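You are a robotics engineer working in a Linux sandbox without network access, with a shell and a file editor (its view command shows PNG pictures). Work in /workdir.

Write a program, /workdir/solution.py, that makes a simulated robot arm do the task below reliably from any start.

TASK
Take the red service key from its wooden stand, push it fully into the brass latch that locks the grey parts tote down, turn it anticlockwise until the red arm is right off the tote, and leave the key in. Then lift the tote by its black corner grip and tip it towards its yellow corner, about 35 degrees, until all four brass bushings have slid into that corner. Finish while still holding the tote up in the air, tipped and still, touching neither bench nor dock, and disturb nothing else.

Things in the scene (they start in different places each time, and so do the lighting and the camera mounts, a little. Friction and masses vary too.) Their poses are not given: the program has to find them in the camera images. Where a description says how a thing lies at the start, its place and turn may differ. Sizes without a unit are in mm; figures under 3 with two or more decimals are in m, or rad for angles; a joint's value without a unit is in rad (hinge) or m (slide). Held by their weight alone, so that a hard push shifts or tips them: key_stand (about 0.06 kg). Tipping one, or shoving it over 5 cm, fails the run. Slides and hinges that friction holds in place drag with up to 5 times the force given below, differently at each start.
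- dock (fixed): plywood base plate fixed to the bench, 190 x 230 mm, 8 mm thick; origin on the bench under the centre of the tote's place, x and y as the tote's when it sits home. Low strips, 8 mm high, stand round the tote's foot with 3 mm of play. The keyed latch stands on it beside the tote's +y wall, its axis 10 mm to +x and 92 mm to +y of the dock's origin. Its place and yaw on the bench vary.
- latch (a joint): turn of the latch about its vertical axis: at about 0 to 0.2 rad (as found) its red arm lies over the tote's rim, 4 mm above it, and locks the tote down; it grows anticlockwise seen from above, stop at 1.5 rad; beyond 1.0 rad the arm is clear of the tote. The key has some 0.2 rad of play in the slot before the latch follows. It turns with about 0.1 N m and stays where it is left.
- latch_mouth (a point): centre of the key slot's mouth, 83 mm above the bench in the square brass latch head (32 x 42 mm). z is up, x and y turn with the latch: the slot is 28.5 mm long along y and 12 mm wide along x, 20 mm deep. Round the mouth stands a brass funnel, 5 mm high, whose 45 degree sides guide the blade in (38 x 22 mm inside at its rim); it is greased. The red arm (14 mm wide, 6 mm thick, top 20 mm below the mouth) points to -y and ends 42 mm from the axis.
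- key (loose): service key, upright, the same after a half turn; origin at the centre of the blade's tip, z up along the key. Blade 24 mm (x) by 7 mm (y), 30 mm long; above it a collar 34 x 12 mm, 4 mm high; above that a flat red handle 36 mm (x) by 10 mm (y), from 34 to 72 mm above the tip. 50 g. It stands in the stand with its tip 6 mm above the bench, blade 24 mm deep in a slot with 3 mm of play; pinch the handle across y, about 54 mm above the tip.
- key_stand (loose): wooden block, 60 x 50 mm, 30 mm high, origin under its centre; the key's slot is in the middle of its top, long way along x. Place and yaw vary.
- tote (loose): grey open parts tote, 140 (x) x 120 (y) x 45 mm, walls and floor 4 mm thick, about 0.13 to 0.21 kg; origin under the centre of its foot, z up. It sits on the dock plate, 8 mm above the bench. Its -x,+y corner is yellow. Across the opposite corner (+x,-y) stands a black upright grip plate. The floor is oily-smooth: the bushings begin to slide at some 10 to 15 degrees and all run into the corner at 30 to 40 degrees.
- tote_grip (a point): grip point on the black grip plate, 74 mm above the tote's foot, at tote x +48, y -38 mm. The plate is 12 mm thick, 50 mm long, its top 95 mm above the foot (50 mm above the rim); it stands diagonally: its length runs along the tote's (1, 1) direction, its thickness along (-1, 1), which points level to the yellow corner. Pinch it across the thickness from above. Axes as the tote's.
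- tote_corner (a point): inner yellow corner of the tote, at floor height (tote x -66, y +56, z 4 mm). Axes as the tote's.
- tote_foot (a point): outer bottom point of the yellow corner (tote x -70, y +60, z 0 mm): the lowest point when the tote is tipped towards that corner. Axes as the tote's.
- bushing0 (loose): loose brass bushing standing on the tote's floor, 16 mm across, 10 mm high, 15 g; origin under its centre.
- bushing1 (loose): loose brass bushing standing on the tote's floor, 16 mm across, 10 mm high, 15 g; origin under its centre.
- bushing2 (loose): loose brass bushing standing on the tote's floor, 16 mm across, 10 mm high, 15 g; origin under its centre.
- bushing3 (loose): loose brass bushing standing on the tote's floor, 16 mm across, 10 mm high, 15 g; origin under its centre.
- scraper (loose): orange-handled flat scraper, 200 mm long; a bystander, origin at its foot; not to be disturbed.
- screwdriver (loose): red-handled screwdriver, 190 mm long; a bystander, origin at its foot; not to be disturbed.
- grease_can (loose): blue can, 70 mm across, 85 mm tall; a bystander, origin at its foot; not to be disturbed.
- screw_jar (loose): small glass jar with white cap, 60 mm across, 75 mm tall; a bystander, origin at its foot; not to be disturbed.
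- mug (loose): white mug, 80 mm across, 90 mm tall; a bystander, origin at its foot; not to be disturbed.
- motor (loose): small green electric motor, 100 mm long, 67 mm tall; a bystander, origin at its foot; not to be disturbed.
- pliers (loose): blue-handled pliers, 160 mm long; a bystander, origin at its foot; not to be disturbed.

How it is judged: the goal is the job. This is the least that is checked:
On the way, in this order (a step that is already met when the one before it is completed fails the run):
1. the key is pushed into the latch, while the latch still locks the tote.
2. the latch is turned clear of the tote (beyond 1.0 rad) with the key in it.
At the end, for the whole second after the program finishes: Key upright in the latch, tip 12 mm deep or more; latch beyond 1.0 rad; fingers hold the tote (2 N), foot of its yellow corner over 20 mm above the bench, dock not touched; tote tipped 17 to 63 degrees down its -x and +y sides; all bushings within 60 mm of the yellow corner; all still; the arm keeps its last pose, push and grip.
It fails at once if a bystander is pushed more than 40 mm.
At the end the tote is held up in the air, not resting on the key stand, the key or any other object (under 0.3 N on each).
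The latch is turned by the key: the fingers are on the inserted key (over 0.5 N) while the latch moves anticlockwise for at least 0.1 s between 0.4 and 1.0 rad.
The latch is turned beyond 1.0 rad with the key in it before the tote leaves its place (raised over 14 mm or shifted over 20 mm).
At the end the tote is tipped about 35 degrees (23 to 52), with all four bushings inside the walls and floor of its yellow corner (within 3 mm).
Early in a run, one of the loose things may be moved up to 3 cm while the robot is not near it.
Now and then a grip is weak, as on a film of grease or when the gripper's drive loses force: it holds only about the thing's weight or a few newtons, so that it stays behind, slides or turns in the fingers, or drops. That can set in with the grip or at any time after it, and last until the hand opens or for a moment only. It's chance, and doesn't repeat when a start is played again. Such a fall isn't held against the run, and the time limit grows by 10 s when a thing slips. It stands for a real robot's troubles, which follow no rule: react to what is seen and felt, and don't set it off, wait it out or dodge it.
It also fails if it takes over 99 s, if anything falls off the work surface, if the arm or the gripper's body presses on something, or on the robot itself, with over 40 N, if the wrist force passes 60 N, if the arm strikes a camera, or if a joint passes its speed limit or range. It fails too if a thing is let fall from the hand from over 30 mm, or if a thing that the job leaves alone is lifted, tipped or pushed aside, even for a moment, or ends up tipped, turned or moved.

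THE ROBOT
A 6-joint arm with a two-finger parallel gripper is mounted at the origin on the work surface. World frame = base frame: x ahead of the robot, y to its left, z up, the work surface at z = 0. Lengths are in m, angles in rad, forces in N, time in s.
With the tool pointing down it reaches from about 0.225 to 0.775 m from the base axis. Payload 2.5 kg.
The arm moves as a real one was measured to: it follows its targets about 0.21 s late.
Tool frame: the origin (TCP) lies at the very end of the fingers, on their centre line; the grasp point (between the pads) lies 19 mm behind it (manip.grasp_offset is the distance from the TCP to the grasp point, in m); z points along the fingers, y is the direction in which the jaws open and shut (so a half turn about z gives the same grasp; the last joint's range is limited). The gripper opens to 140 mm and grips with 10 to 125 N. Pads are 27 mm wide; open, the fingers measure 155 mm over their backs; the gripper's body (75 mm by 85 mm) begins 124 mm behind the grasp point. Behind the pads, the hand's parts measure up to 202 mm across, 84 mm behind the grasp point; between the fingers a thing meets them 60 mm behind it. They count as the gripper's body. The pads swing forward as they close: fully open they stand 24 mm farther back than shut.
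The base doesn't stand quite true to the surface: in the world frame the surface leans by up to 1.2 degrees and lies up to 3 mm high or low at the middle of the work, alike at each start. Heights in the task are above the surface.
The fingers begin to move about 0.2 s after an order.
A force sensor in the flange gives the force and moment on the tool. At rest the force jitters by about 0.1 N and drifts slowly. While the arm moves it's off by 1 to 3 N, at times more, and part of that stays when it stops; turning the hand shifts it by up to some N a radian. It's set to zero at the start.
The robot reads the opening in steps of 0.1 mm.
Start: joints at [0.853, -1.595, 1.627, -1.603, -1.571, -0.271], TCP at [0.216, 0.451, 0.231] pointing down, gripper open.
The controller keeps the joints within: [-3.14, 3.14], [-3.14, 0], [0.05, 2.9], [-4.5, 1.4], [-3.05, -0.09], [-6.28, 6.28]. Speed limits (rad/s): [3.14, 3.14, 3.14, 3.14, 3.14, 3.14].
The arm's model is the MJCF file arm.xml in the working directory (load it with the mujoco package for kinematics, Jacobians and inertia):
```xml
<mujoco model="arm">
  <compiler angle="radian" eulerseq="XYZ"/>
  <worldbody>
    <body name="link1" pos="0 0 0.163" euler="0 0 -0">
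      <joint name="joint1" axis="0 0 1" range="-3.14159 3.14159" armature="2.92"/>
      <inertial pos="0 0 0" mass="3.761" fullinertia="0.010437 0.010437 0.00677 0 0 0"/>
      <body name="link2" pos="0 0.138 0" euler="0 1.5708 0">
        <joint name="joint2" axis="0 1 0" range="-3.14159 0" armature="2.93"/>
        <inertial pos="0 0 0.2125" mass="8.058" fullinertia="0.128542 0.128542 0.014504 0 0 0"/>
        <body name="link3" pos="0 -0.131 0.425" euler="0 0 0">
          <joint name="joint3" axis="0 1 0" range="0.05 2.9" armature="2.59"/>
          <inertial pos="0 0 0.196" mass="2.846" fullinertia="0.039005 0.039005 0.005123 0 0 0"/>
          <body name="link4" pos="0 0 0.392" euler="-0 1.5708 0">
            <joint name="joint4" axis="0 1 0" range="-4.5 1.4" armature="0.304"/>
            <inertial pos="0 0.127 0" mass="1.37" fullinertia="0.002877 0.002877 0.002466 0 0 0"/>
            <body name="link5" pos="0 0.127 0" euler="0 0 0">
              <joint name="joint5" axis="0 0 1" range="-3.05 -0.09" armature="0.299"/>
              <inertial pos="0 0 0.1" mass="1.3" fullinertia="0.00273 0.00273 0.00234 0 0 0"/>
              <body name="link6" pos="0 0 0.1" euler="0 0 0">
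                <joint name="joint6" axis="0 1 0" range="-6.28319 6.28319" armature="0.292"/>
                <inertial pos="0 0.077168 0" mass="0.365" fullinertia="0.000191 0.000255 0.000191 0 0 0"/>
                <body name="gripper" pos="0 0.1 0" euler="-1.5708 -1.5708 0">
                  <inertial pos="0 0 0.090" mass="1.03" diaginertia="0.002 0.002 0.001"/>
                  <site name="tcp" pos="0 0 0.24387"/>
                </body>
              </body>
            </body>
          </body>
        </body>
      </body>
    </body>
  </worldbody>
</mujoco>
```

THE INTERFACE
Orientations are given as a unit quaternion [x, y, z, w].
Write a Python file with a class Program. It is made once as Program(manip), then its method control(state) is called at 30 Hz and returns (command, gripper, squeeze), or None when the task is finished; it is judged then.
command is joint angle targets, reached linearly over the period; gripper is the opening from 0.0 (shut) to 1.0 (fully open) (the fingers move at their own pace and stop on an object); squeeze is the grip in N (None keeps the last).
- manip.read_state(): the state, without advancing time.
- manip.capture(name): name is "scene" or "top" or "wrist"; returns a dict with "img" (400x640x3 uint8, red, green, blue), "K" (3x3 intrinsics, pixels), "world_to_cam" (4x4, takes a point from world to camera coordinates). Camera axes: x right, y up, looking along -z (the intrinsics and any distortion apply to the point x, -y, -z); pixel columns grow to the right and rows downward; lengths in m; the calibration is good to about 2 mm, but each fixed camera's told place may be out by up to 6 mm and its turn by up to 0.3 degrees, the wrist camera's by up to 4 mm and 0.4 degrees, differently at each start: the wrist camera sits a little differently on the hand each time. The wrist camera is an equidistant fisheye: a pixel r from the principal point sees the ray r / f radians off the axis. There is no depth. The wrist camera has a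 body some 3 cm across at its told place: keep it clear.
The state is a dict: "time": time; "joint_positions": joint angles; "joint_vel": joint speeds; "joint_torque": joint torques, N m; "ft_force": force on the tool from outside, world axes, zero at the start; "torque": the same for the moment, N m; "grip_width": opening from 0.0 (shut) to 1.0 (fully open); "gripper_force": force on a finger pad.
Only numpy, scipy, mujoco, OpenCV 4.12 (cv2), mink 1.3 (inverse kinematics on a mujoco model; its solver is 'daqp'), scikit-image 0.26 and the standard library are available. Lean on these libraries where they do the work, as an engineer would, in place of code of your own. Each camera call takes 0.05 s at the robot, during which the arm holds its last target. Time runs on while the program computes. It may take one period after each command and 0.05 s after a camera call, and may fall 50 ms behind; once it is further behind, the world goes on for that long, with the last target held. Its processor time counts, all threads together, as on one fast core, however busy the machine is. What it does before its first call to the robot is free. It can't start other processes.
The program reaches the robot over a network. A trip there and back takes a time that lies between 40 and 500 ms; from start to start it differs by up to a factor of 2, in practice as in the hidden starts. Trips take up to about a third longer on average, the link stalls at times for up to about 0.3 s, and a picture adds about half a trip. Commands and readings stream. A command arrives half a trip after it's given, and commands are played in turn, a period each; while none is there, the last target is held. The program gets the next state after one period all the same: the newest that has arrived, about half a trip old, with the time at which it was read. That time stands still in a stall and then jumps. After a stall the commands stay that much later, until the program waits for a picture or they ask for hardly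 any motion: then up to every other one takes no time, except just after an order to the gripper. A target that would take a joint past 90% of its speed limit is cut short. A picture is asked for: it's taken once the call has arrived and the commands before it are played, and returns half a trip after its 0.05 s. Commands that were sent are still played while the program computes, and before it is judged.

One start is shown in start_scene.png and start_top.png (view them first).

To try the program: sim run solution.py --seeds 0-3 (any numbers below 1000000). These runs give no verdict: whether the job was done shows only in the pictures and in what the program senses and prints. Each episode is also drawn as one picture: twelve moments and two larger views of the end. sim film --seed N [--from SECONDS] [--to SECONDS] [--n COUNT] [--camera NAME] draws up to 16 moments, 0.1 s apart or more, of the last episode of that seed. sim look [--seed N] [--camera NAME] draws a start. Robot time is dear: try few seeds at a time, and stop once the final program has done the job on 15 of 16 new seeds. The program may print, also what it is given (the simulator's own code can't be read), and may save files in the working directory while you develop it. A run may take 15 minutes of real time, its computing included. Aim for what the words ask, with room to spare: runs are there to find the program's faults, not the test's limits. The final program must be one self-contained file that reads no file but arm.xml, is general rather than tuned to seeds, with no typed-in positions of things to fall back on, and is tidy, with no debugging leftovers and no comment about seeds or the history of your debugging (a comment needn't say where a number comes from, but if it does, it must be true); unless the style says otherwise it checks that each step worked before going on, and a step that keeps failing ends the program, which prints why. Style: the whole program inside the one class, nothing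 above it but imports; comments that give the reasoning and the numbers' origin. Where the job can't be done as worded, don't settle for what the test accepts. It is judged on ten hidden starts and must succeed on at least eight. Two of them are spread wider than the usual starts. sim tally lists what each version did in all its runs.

View /workdir/start_scene.png

View /workdir/start_top.png

```bash
cd /workdir; ls -la; cat arm.xml; sim --help; sim run --help; sim look --help; sim film --help; nproc; python -V
```

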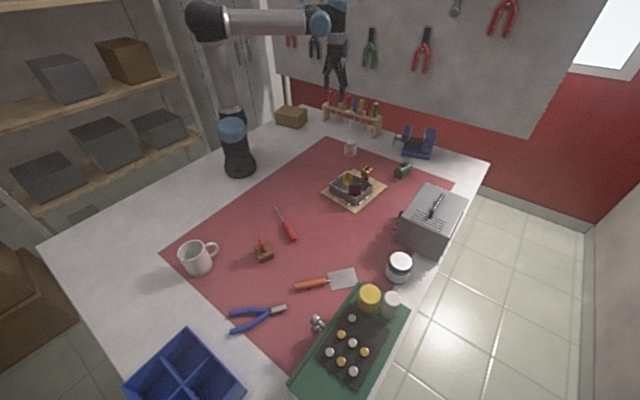

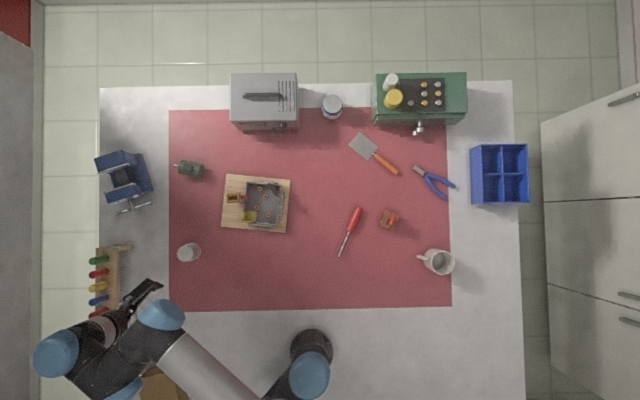

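```text
total 692
drwxr-xr-x  3 agent agent   4096 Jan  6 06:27 .
drwxr-xr-x 23 root  root    4096 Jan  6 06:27 ..
-rw-r--r--  1 agent agent   1910 Jan  1  1970 arm.xml
drwxr-xr-x  2 agent agent   4096 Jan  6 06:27 pics
-rw-r--r--  1 agent agent 363426 Jan  1  1970 start_scene.png
-rw-r--r--  1 agent agent 324886 Jan  1  1970 start_top.png
<mujoco model="arm">
  <compiler angle="radian" eulerseq="XYZ"/>
  <worldbody>
    <body name="link1" pos="0 0 0.163" euler="0 0 -0">
      <joint name="joint1" axis="0 0 1" range="-3.14159 3.14159" armature="2.92"/>
      <inertial pos="0 0 0" mass="3.761" fullinertia="0.010437 0.010437 0.00677 0 0 0"/>
      <body name="link2" pos="0 0.138 0" euler="0 1.5708 0">
        <joint name="joint2" axis="0 1 0" range="-3.14159 0" armature="2.93"/>
        <inertial pos="0 0 0.2125" mass="8.058" fullinertia="0.128542 0.128542 0.014504 0 0 0"/>
        <body name="link3" pos="0 -0.131 0.425" euler="0 0 0">
          <joint name="joint3" axis="0 1 0" range="0.05 2.9" armature="2.59"/>
          <inertial pos="0 0 0.196" mass="2.846" fullinertia="0.039005 0.039005 0.005123 0 0 0"/>
          <body name="link4" pos="0 0 0.392" euler="-0 1.5708 0">
            <joint name="joint4" axis="0 1 0" range="-4.5 1.4" armature="0.304"/>
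            <inertial pos="0 0.127 0" mass="1.37" fullinertia="0.002877 0.002877 0.002466 0 0 0"/>
            <body name="link5" pos="0 0.127 0" euler="0 0 0">
              <joint name="joint5" axis="0 0 1" range="-3.05 -0.09" armature="0.299"/>
              <inertial pos="0 0 0.1" mass="1.3" fullinertia="0.00273 0.00273 0.00234 0 0 0"/>
              <body name="link6" pos="0 0 0.1" euler="0 0 0">
                <joint name="joint6" axis="0 1 0" range="-6.28319 6.28319" armature="0.292"/>
                <inertial pos="0 0.077168 0" mass="0.365" fullinertia="0.000191 0.000255 0.000191 0 0 0"/>
                <body name="gripper" pos="0 0.1 0" euler="-1.5708 -1.5708 0">
                  <inertial pos="0 0 0.090" mass="1.03" diaginertia="0.002 0.002 0.001"/>
                  <site name="tcp" pos="0 0 0.24387"/>
                </body>
              </body>
            </body>
          </body>
        </body>
      </body>
    </body>
  </worldbody>
</mujoco>usage: sim [-h] {run,look,film,tally} ...

positional arguments:
  {run,look,film,tally}

options:
  -h, --help            show this help message and exit
usage: sim run [-h] [--seeds SEEDS] [--film] program

positional arguments:
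  program

options:
  -h, --help     show this help message and exit
  --seeds SEEDS
  --film
usage: sim look [-h] [--seed SEED] [--camera CAMERA]

options:
  -h, --help       show this help message and exit
  --seed SEED
  --camera CAMERA
usage: sim film [-h] [--seed SEED] [--from START] [--to STOP] [--n N]
                [--camera CAMERA]

options:
  -h, --help       show this help message and exit
  --seed SEED
  --from START
  --to STOP
  --n N
  --camera CAMERA
4
Python 3.13.15
```

```bash
cd /workdir; for s in 0 1 2 3; do sim look --seed $s --camera top; done; sim look --seed 0 --camera wrist; sim look --seed 1; ls -la pics; sim tally
```

```text
picture: /workdir/pics/look_1.png
picture: /workdir/pics/look_2.png
picture: /workdir/pics/look_3.png
picture: /workdir/pics/look_4.png
picture: /workdir/pics/look_5.png
picture: /workdir/pics/look_6.png
total 2000
drwxr-xr-x 2 agent agent   4096 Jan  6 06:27 .
drwxr-xr-x 3 agent agent   4096 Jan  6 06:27 ..
-rw-r--r-- 1 agent agent 322047 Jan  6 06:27 look_1.png
-rw-r--r-- 1 agent agent 327623 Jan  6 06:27 look_2.png
-rw-r--r-- 1 agent agent 324833 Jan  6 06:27 look_3.png
-rw-r--r-- 1 agent agent 320561 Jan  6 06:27 look_4.png
-rw-r--r-- 1 agent agent 359254 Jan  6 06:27 look_5.png
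-rw-r--r-- 1 agent agent 375357 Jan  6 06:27 look_6.png
no runs yet
```

```bash
cd /workdir; python -c "
import cv2,numpy as np
I=[cv2.imread(f'pics/look_{i}.png') for i in range(1,7)]
print([i.shape for i in I])
cv2.imwrite('m.png',np.vstack([np.hstack(I[0:2]),np.hstack(I[2:4]),np.hstack(I[4:6])]))"
```

View /workdir/m.png

```text
[(400, 640, 3), (400, 640, 3), (400, 640, 3), (400, 640, 3), (400, 640, 3), (400, 640, 3)]
```

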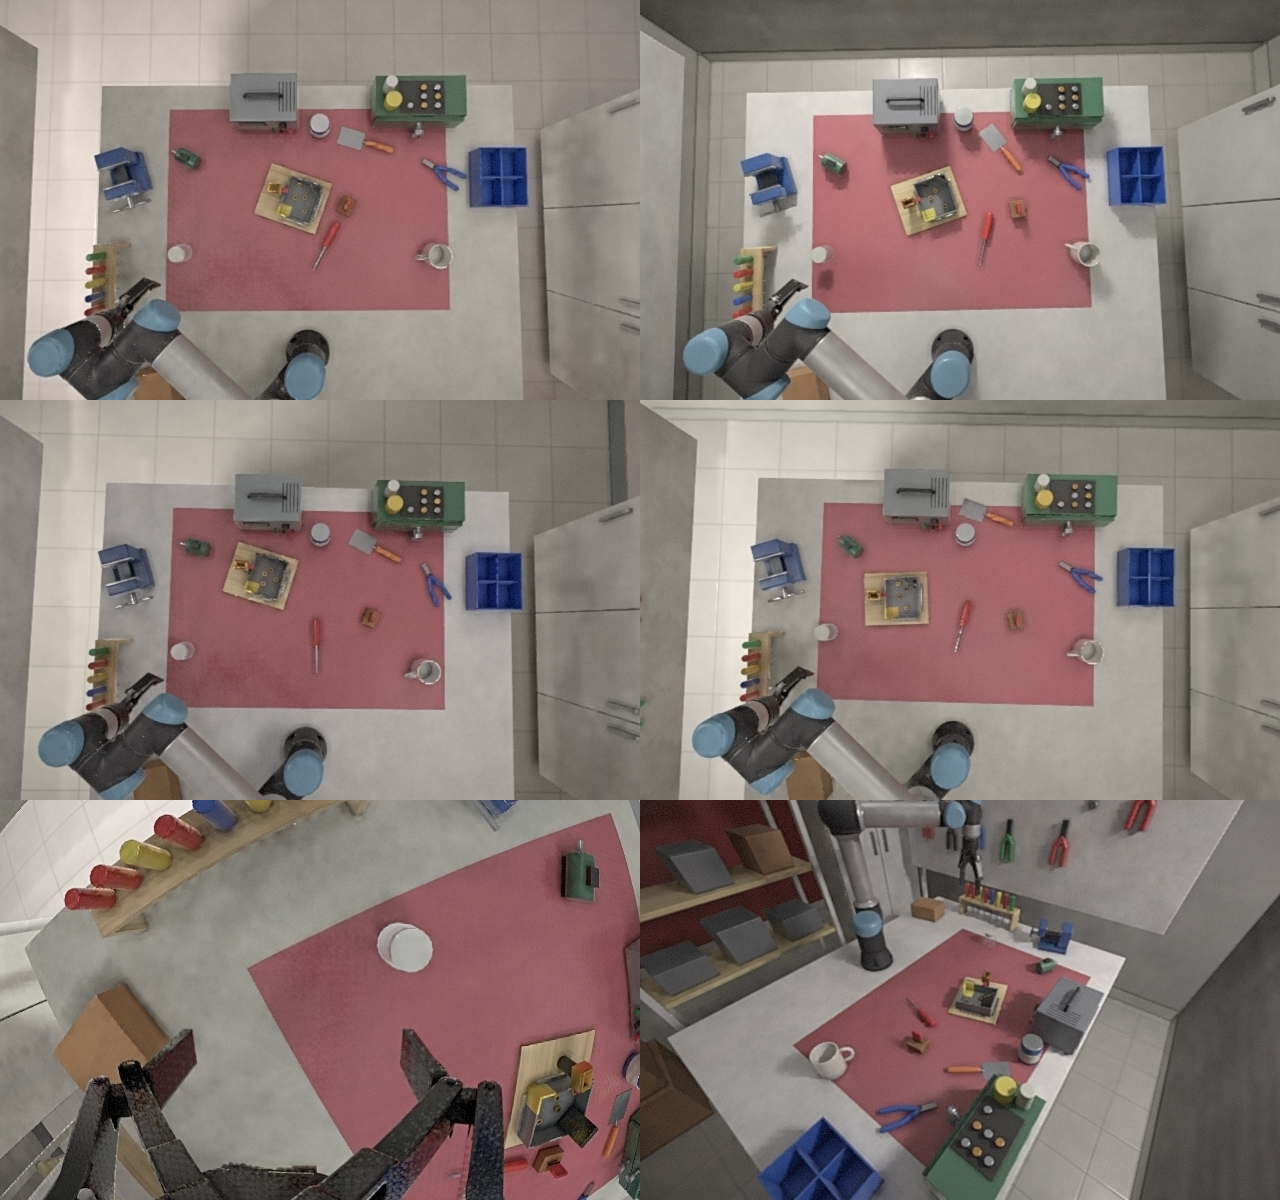

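```bash
cd /workdir; mkdir -p data dev; cat > dev/probe0.py <<'E'
import numpy as np, pickle, time, os, glob
class Program:
    def __init__(s, manip):
        s.m=manip; s.n=0
        print([a for a in dir(manip) if not a.startswith('_')], manip.grasp_offset)
    def control(s, st):
        print(st)
        d={'state':st}
        for c in ('top','scene','wrist'):
            r=s.m.capture(c); d[c]=r
            print(c, r.keys(), r['K'], r['world_to_cam'], np.linalg.inv(r['world_to_cam'])[:3,3], s.m.read_state()['time'])
        pickle.dump(d,open('data/p0_%d.pkl'%len(glob.glob('data/p0_*')),'wb'))
        return None
E
sim run dev/probe0.py --seeds 0; ls data
for s in $(seq 4 19); do sim look --seed $s --camera top >/dev/null; done; ls pics
```

```text
seed 0: ran (2.93 s)
  peaks (forces smoothed over 0.04 s; joint_speed as a share of its limit): {'wrist_N': 0.03, 'joint_speed': 0.0}
  printed:
    ['Unreachable', 'capture', 'grasp_offset', 'read_state'] 0.0188
    {'time': 0.0, 'joint_positions': array([ 0.852696, -1.5945  ,  1.6272  , -1.6035  , -1.5708  , -0.271308]), 'joint_vel': array([ 0.00111612, -0.00046528, -0.00153536, -0.00111334, -0.00102802,
           -0.00030471]), 'joint_torque': array([-1.73214051e-01, -2.24955794e+01, -2.36982499e+01, -2.68890647e+00,
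           -2.12248375e-02,  1.96442005e-02]), 'ft_force': array([0., 0., 0.]), 'torque': array([-5.16562912e-05, -7.26820520e-04,  4.39661291e-04]), 'gripper_force': 0.0, 'grip_width': 1.0000857142857142}
    top dict_keys(['img', 'K', 'world_to_cam']) [[362.50344633   0.         319.2483059 ]
     [  0.         362.50344633 198.35307449]
     [  0.           0.           1.        ]] [[-0.00736341 -0.99996573 -0.00378432 -0.03758467]
     [ 0.99855918 -0.00755411  0.05312726 -0.53746158]
     [-0.05315402 -0.00338767  0.99858058 -1.26815224]
     [ 0.          0.          0.          1.        ]] [ 0.46900305 -0.0459395   1.29476382] 0.3917
    scene dict_keys(['img', 'K', 'world_to_cam']) [[265.40896432   0.         322.15305541]
     [  0.         265.40896432 198.59694624]
     [  0.           0.           1.        ]] [[ 7.94750165e-01  6.06935840e-01 -1.02991382e-03 -3.97364853e-01]
     [-4.36877470e-01  5.73244084e-01  6.93202204e-01  1.95248415e-01]
     [ 4.21319654e-01 -5.50472620e-01  7.20742425e-01 -1.28396099e+00]
     [ 0.00000000e+00  0.00000000e+00  0.00000000e+00  1.00000000e+00]] [ 0.94206342 -0.5775354   0.78964928] 0.9333
    wrist dict_keys(['img', 'K', 'world_to_cam']) [[329.54503106   0.         323.18725673]
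     [  0.         329.54503106 195.84816012]
     [  0.           0.           1.        ]] [[ 9.01710226e-01 -4.32340916e-01  4.01803766e-05 -1.93924216e-02]
     [ 4.18350047e-01  8.72506762e-01 -2.52418676e-01 -4.50916236e-01]
     [ 1.09095864e-01  2.27625311e-01  9.67618112e-01 -5.87220109e-01]
     [ 0.00000000e+00  0.00000000e+00  0.00000000e+00  1.00000000e+00]] [0.27019046 0.51870949 0.45438591] 1.475
1 run
p0_0.pkl
look_1.png
look_10.png
look_11.png
look_12.png
look_13.png
look_14.png
look_15.png
look_16.png
look_17.png
look_18.png
look_19.png
look_2.png
look_20.png
look_21.png
look_22.png
look_3.png
look_4.png
look_5.png
look_6.png
look_7.png
look_8.png
look_9.png
```

```bash
cd /workdir; python -c "
import cv2,numpy as np
I=[cv2.imread(f'pics/look_{i}.png')[60:330,140:480] for i in range(7,23)]
cv2.imwrite('m.png',np.vstack([np.hstack(I[i:i+4]) for i in range(0,16,4)]))"
```

View /workdir/m.png

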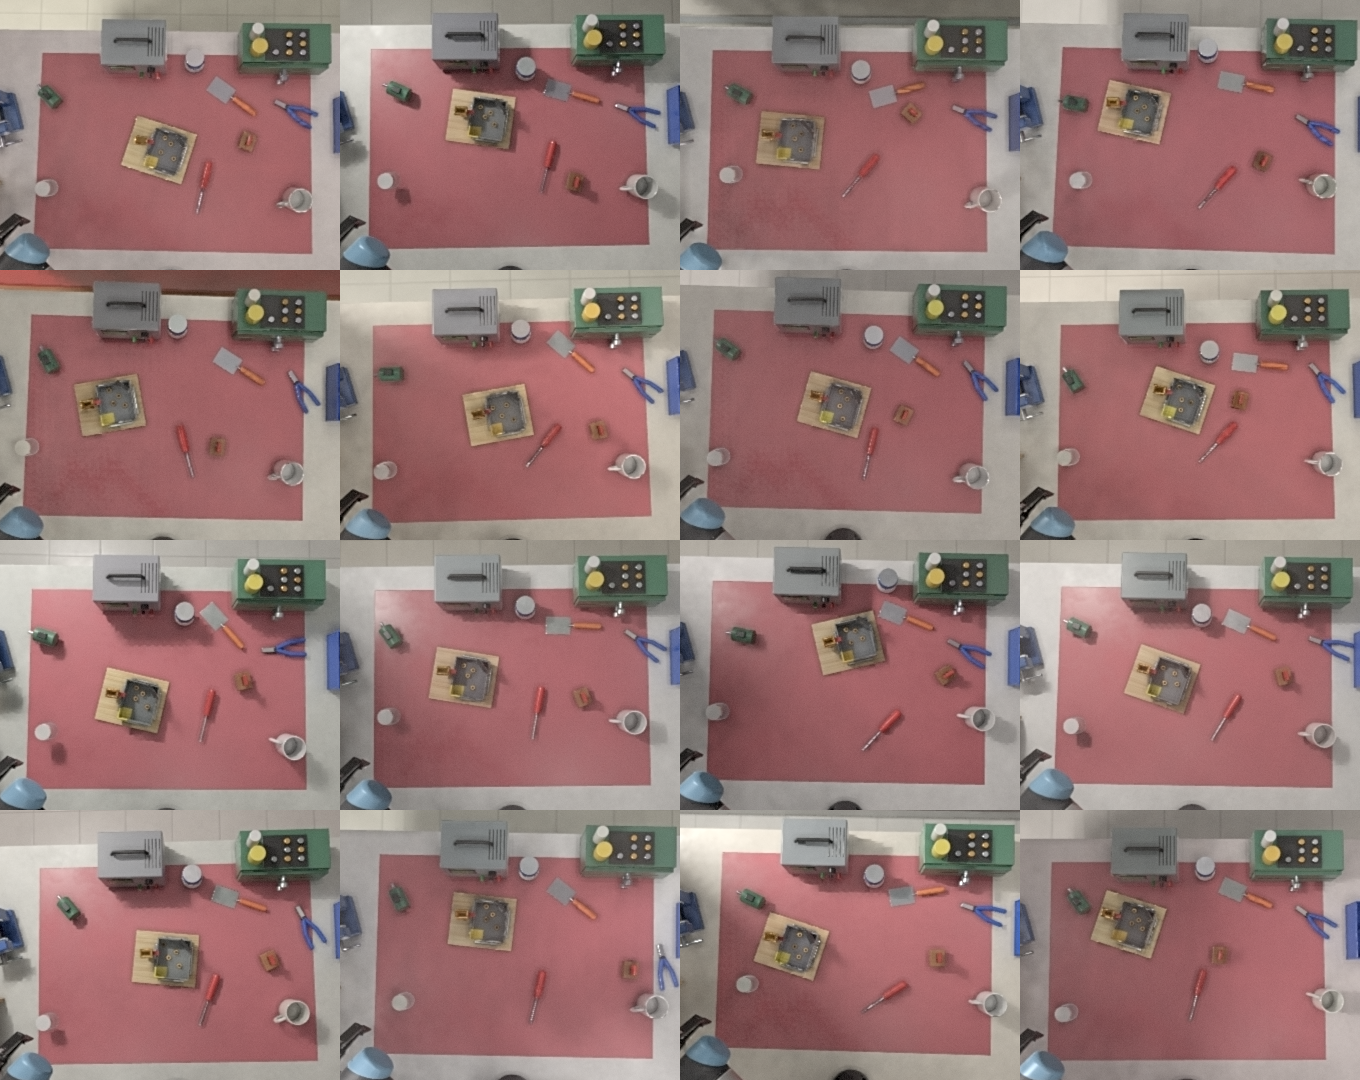

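```bash
cd /workdir; cat > dev/geo.py <<'E'
import pickle,numpy as np,mujoco,cv2
np.set_printoptions(precision=4,suppress=True)
d=pickle.load(open('data/p0_0.pkl','rb'))
m=mujoco.MjModel.from_xml_path('arm.xml');D=mujoco.MjData(m);D.qpos[:]=d['state']['joint_positions'];mujoco.mj_kinematics(m,D)
T=np.eye(4);T[:3,:3]=D.site_xmat[0].reshape(3,3);T[:3,3]=D.site_xpos[0];print(T)
print(np.linalg.inv(T)@np.linalg.inv(d['wrist']['world_to_cam']))
c=d['top'];W=np.linalg.inv(c['world_to_cam']);K=c['K']
for u,v,z in((294,199,.01),(346,206,.04)):
    r=W[:3,:3]@[(u-K[0,2])/K[0,0],-(v-K[1,2])/K[1,1],-1];print(W[:3,3]+r*(z-W[2,3])/r[2])
I=[cv2.imread(f'pics/look_{i}.png') for i in (1,2,9,17)]
I=[cv2.resize(i[120:270,210:430],None,fx=4,fy=4,interpolation=cv2.INTER_CUBIC) for i in I]
cv2.imwrite('m.png',np.vstack([np.hstack(I[:2]),np.hstack(I[2:])]))
E
python dev/geo.py
```

View /workdir/m.png

```text
[[ 0.4321  0.9018  0.      0.216 ]
 [ 0.9018 -0.4321 -0.      0.4509]
 [-0.      0.     -1.      0.2312]
 [ 0.      0.      0.      1.    ]]
[[-0.0003  0.9676  0.2524  0.0845]
 [ 1.      0.0003  0.      0.0195]
 [-0.      0.2524 -0.9676 -0.2232]
 [ 0.      0.      0.      1.    ]]
[0.5358 0.0481 0.01  ]
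[ 0.5086 -0.1341  0.04  ]
```

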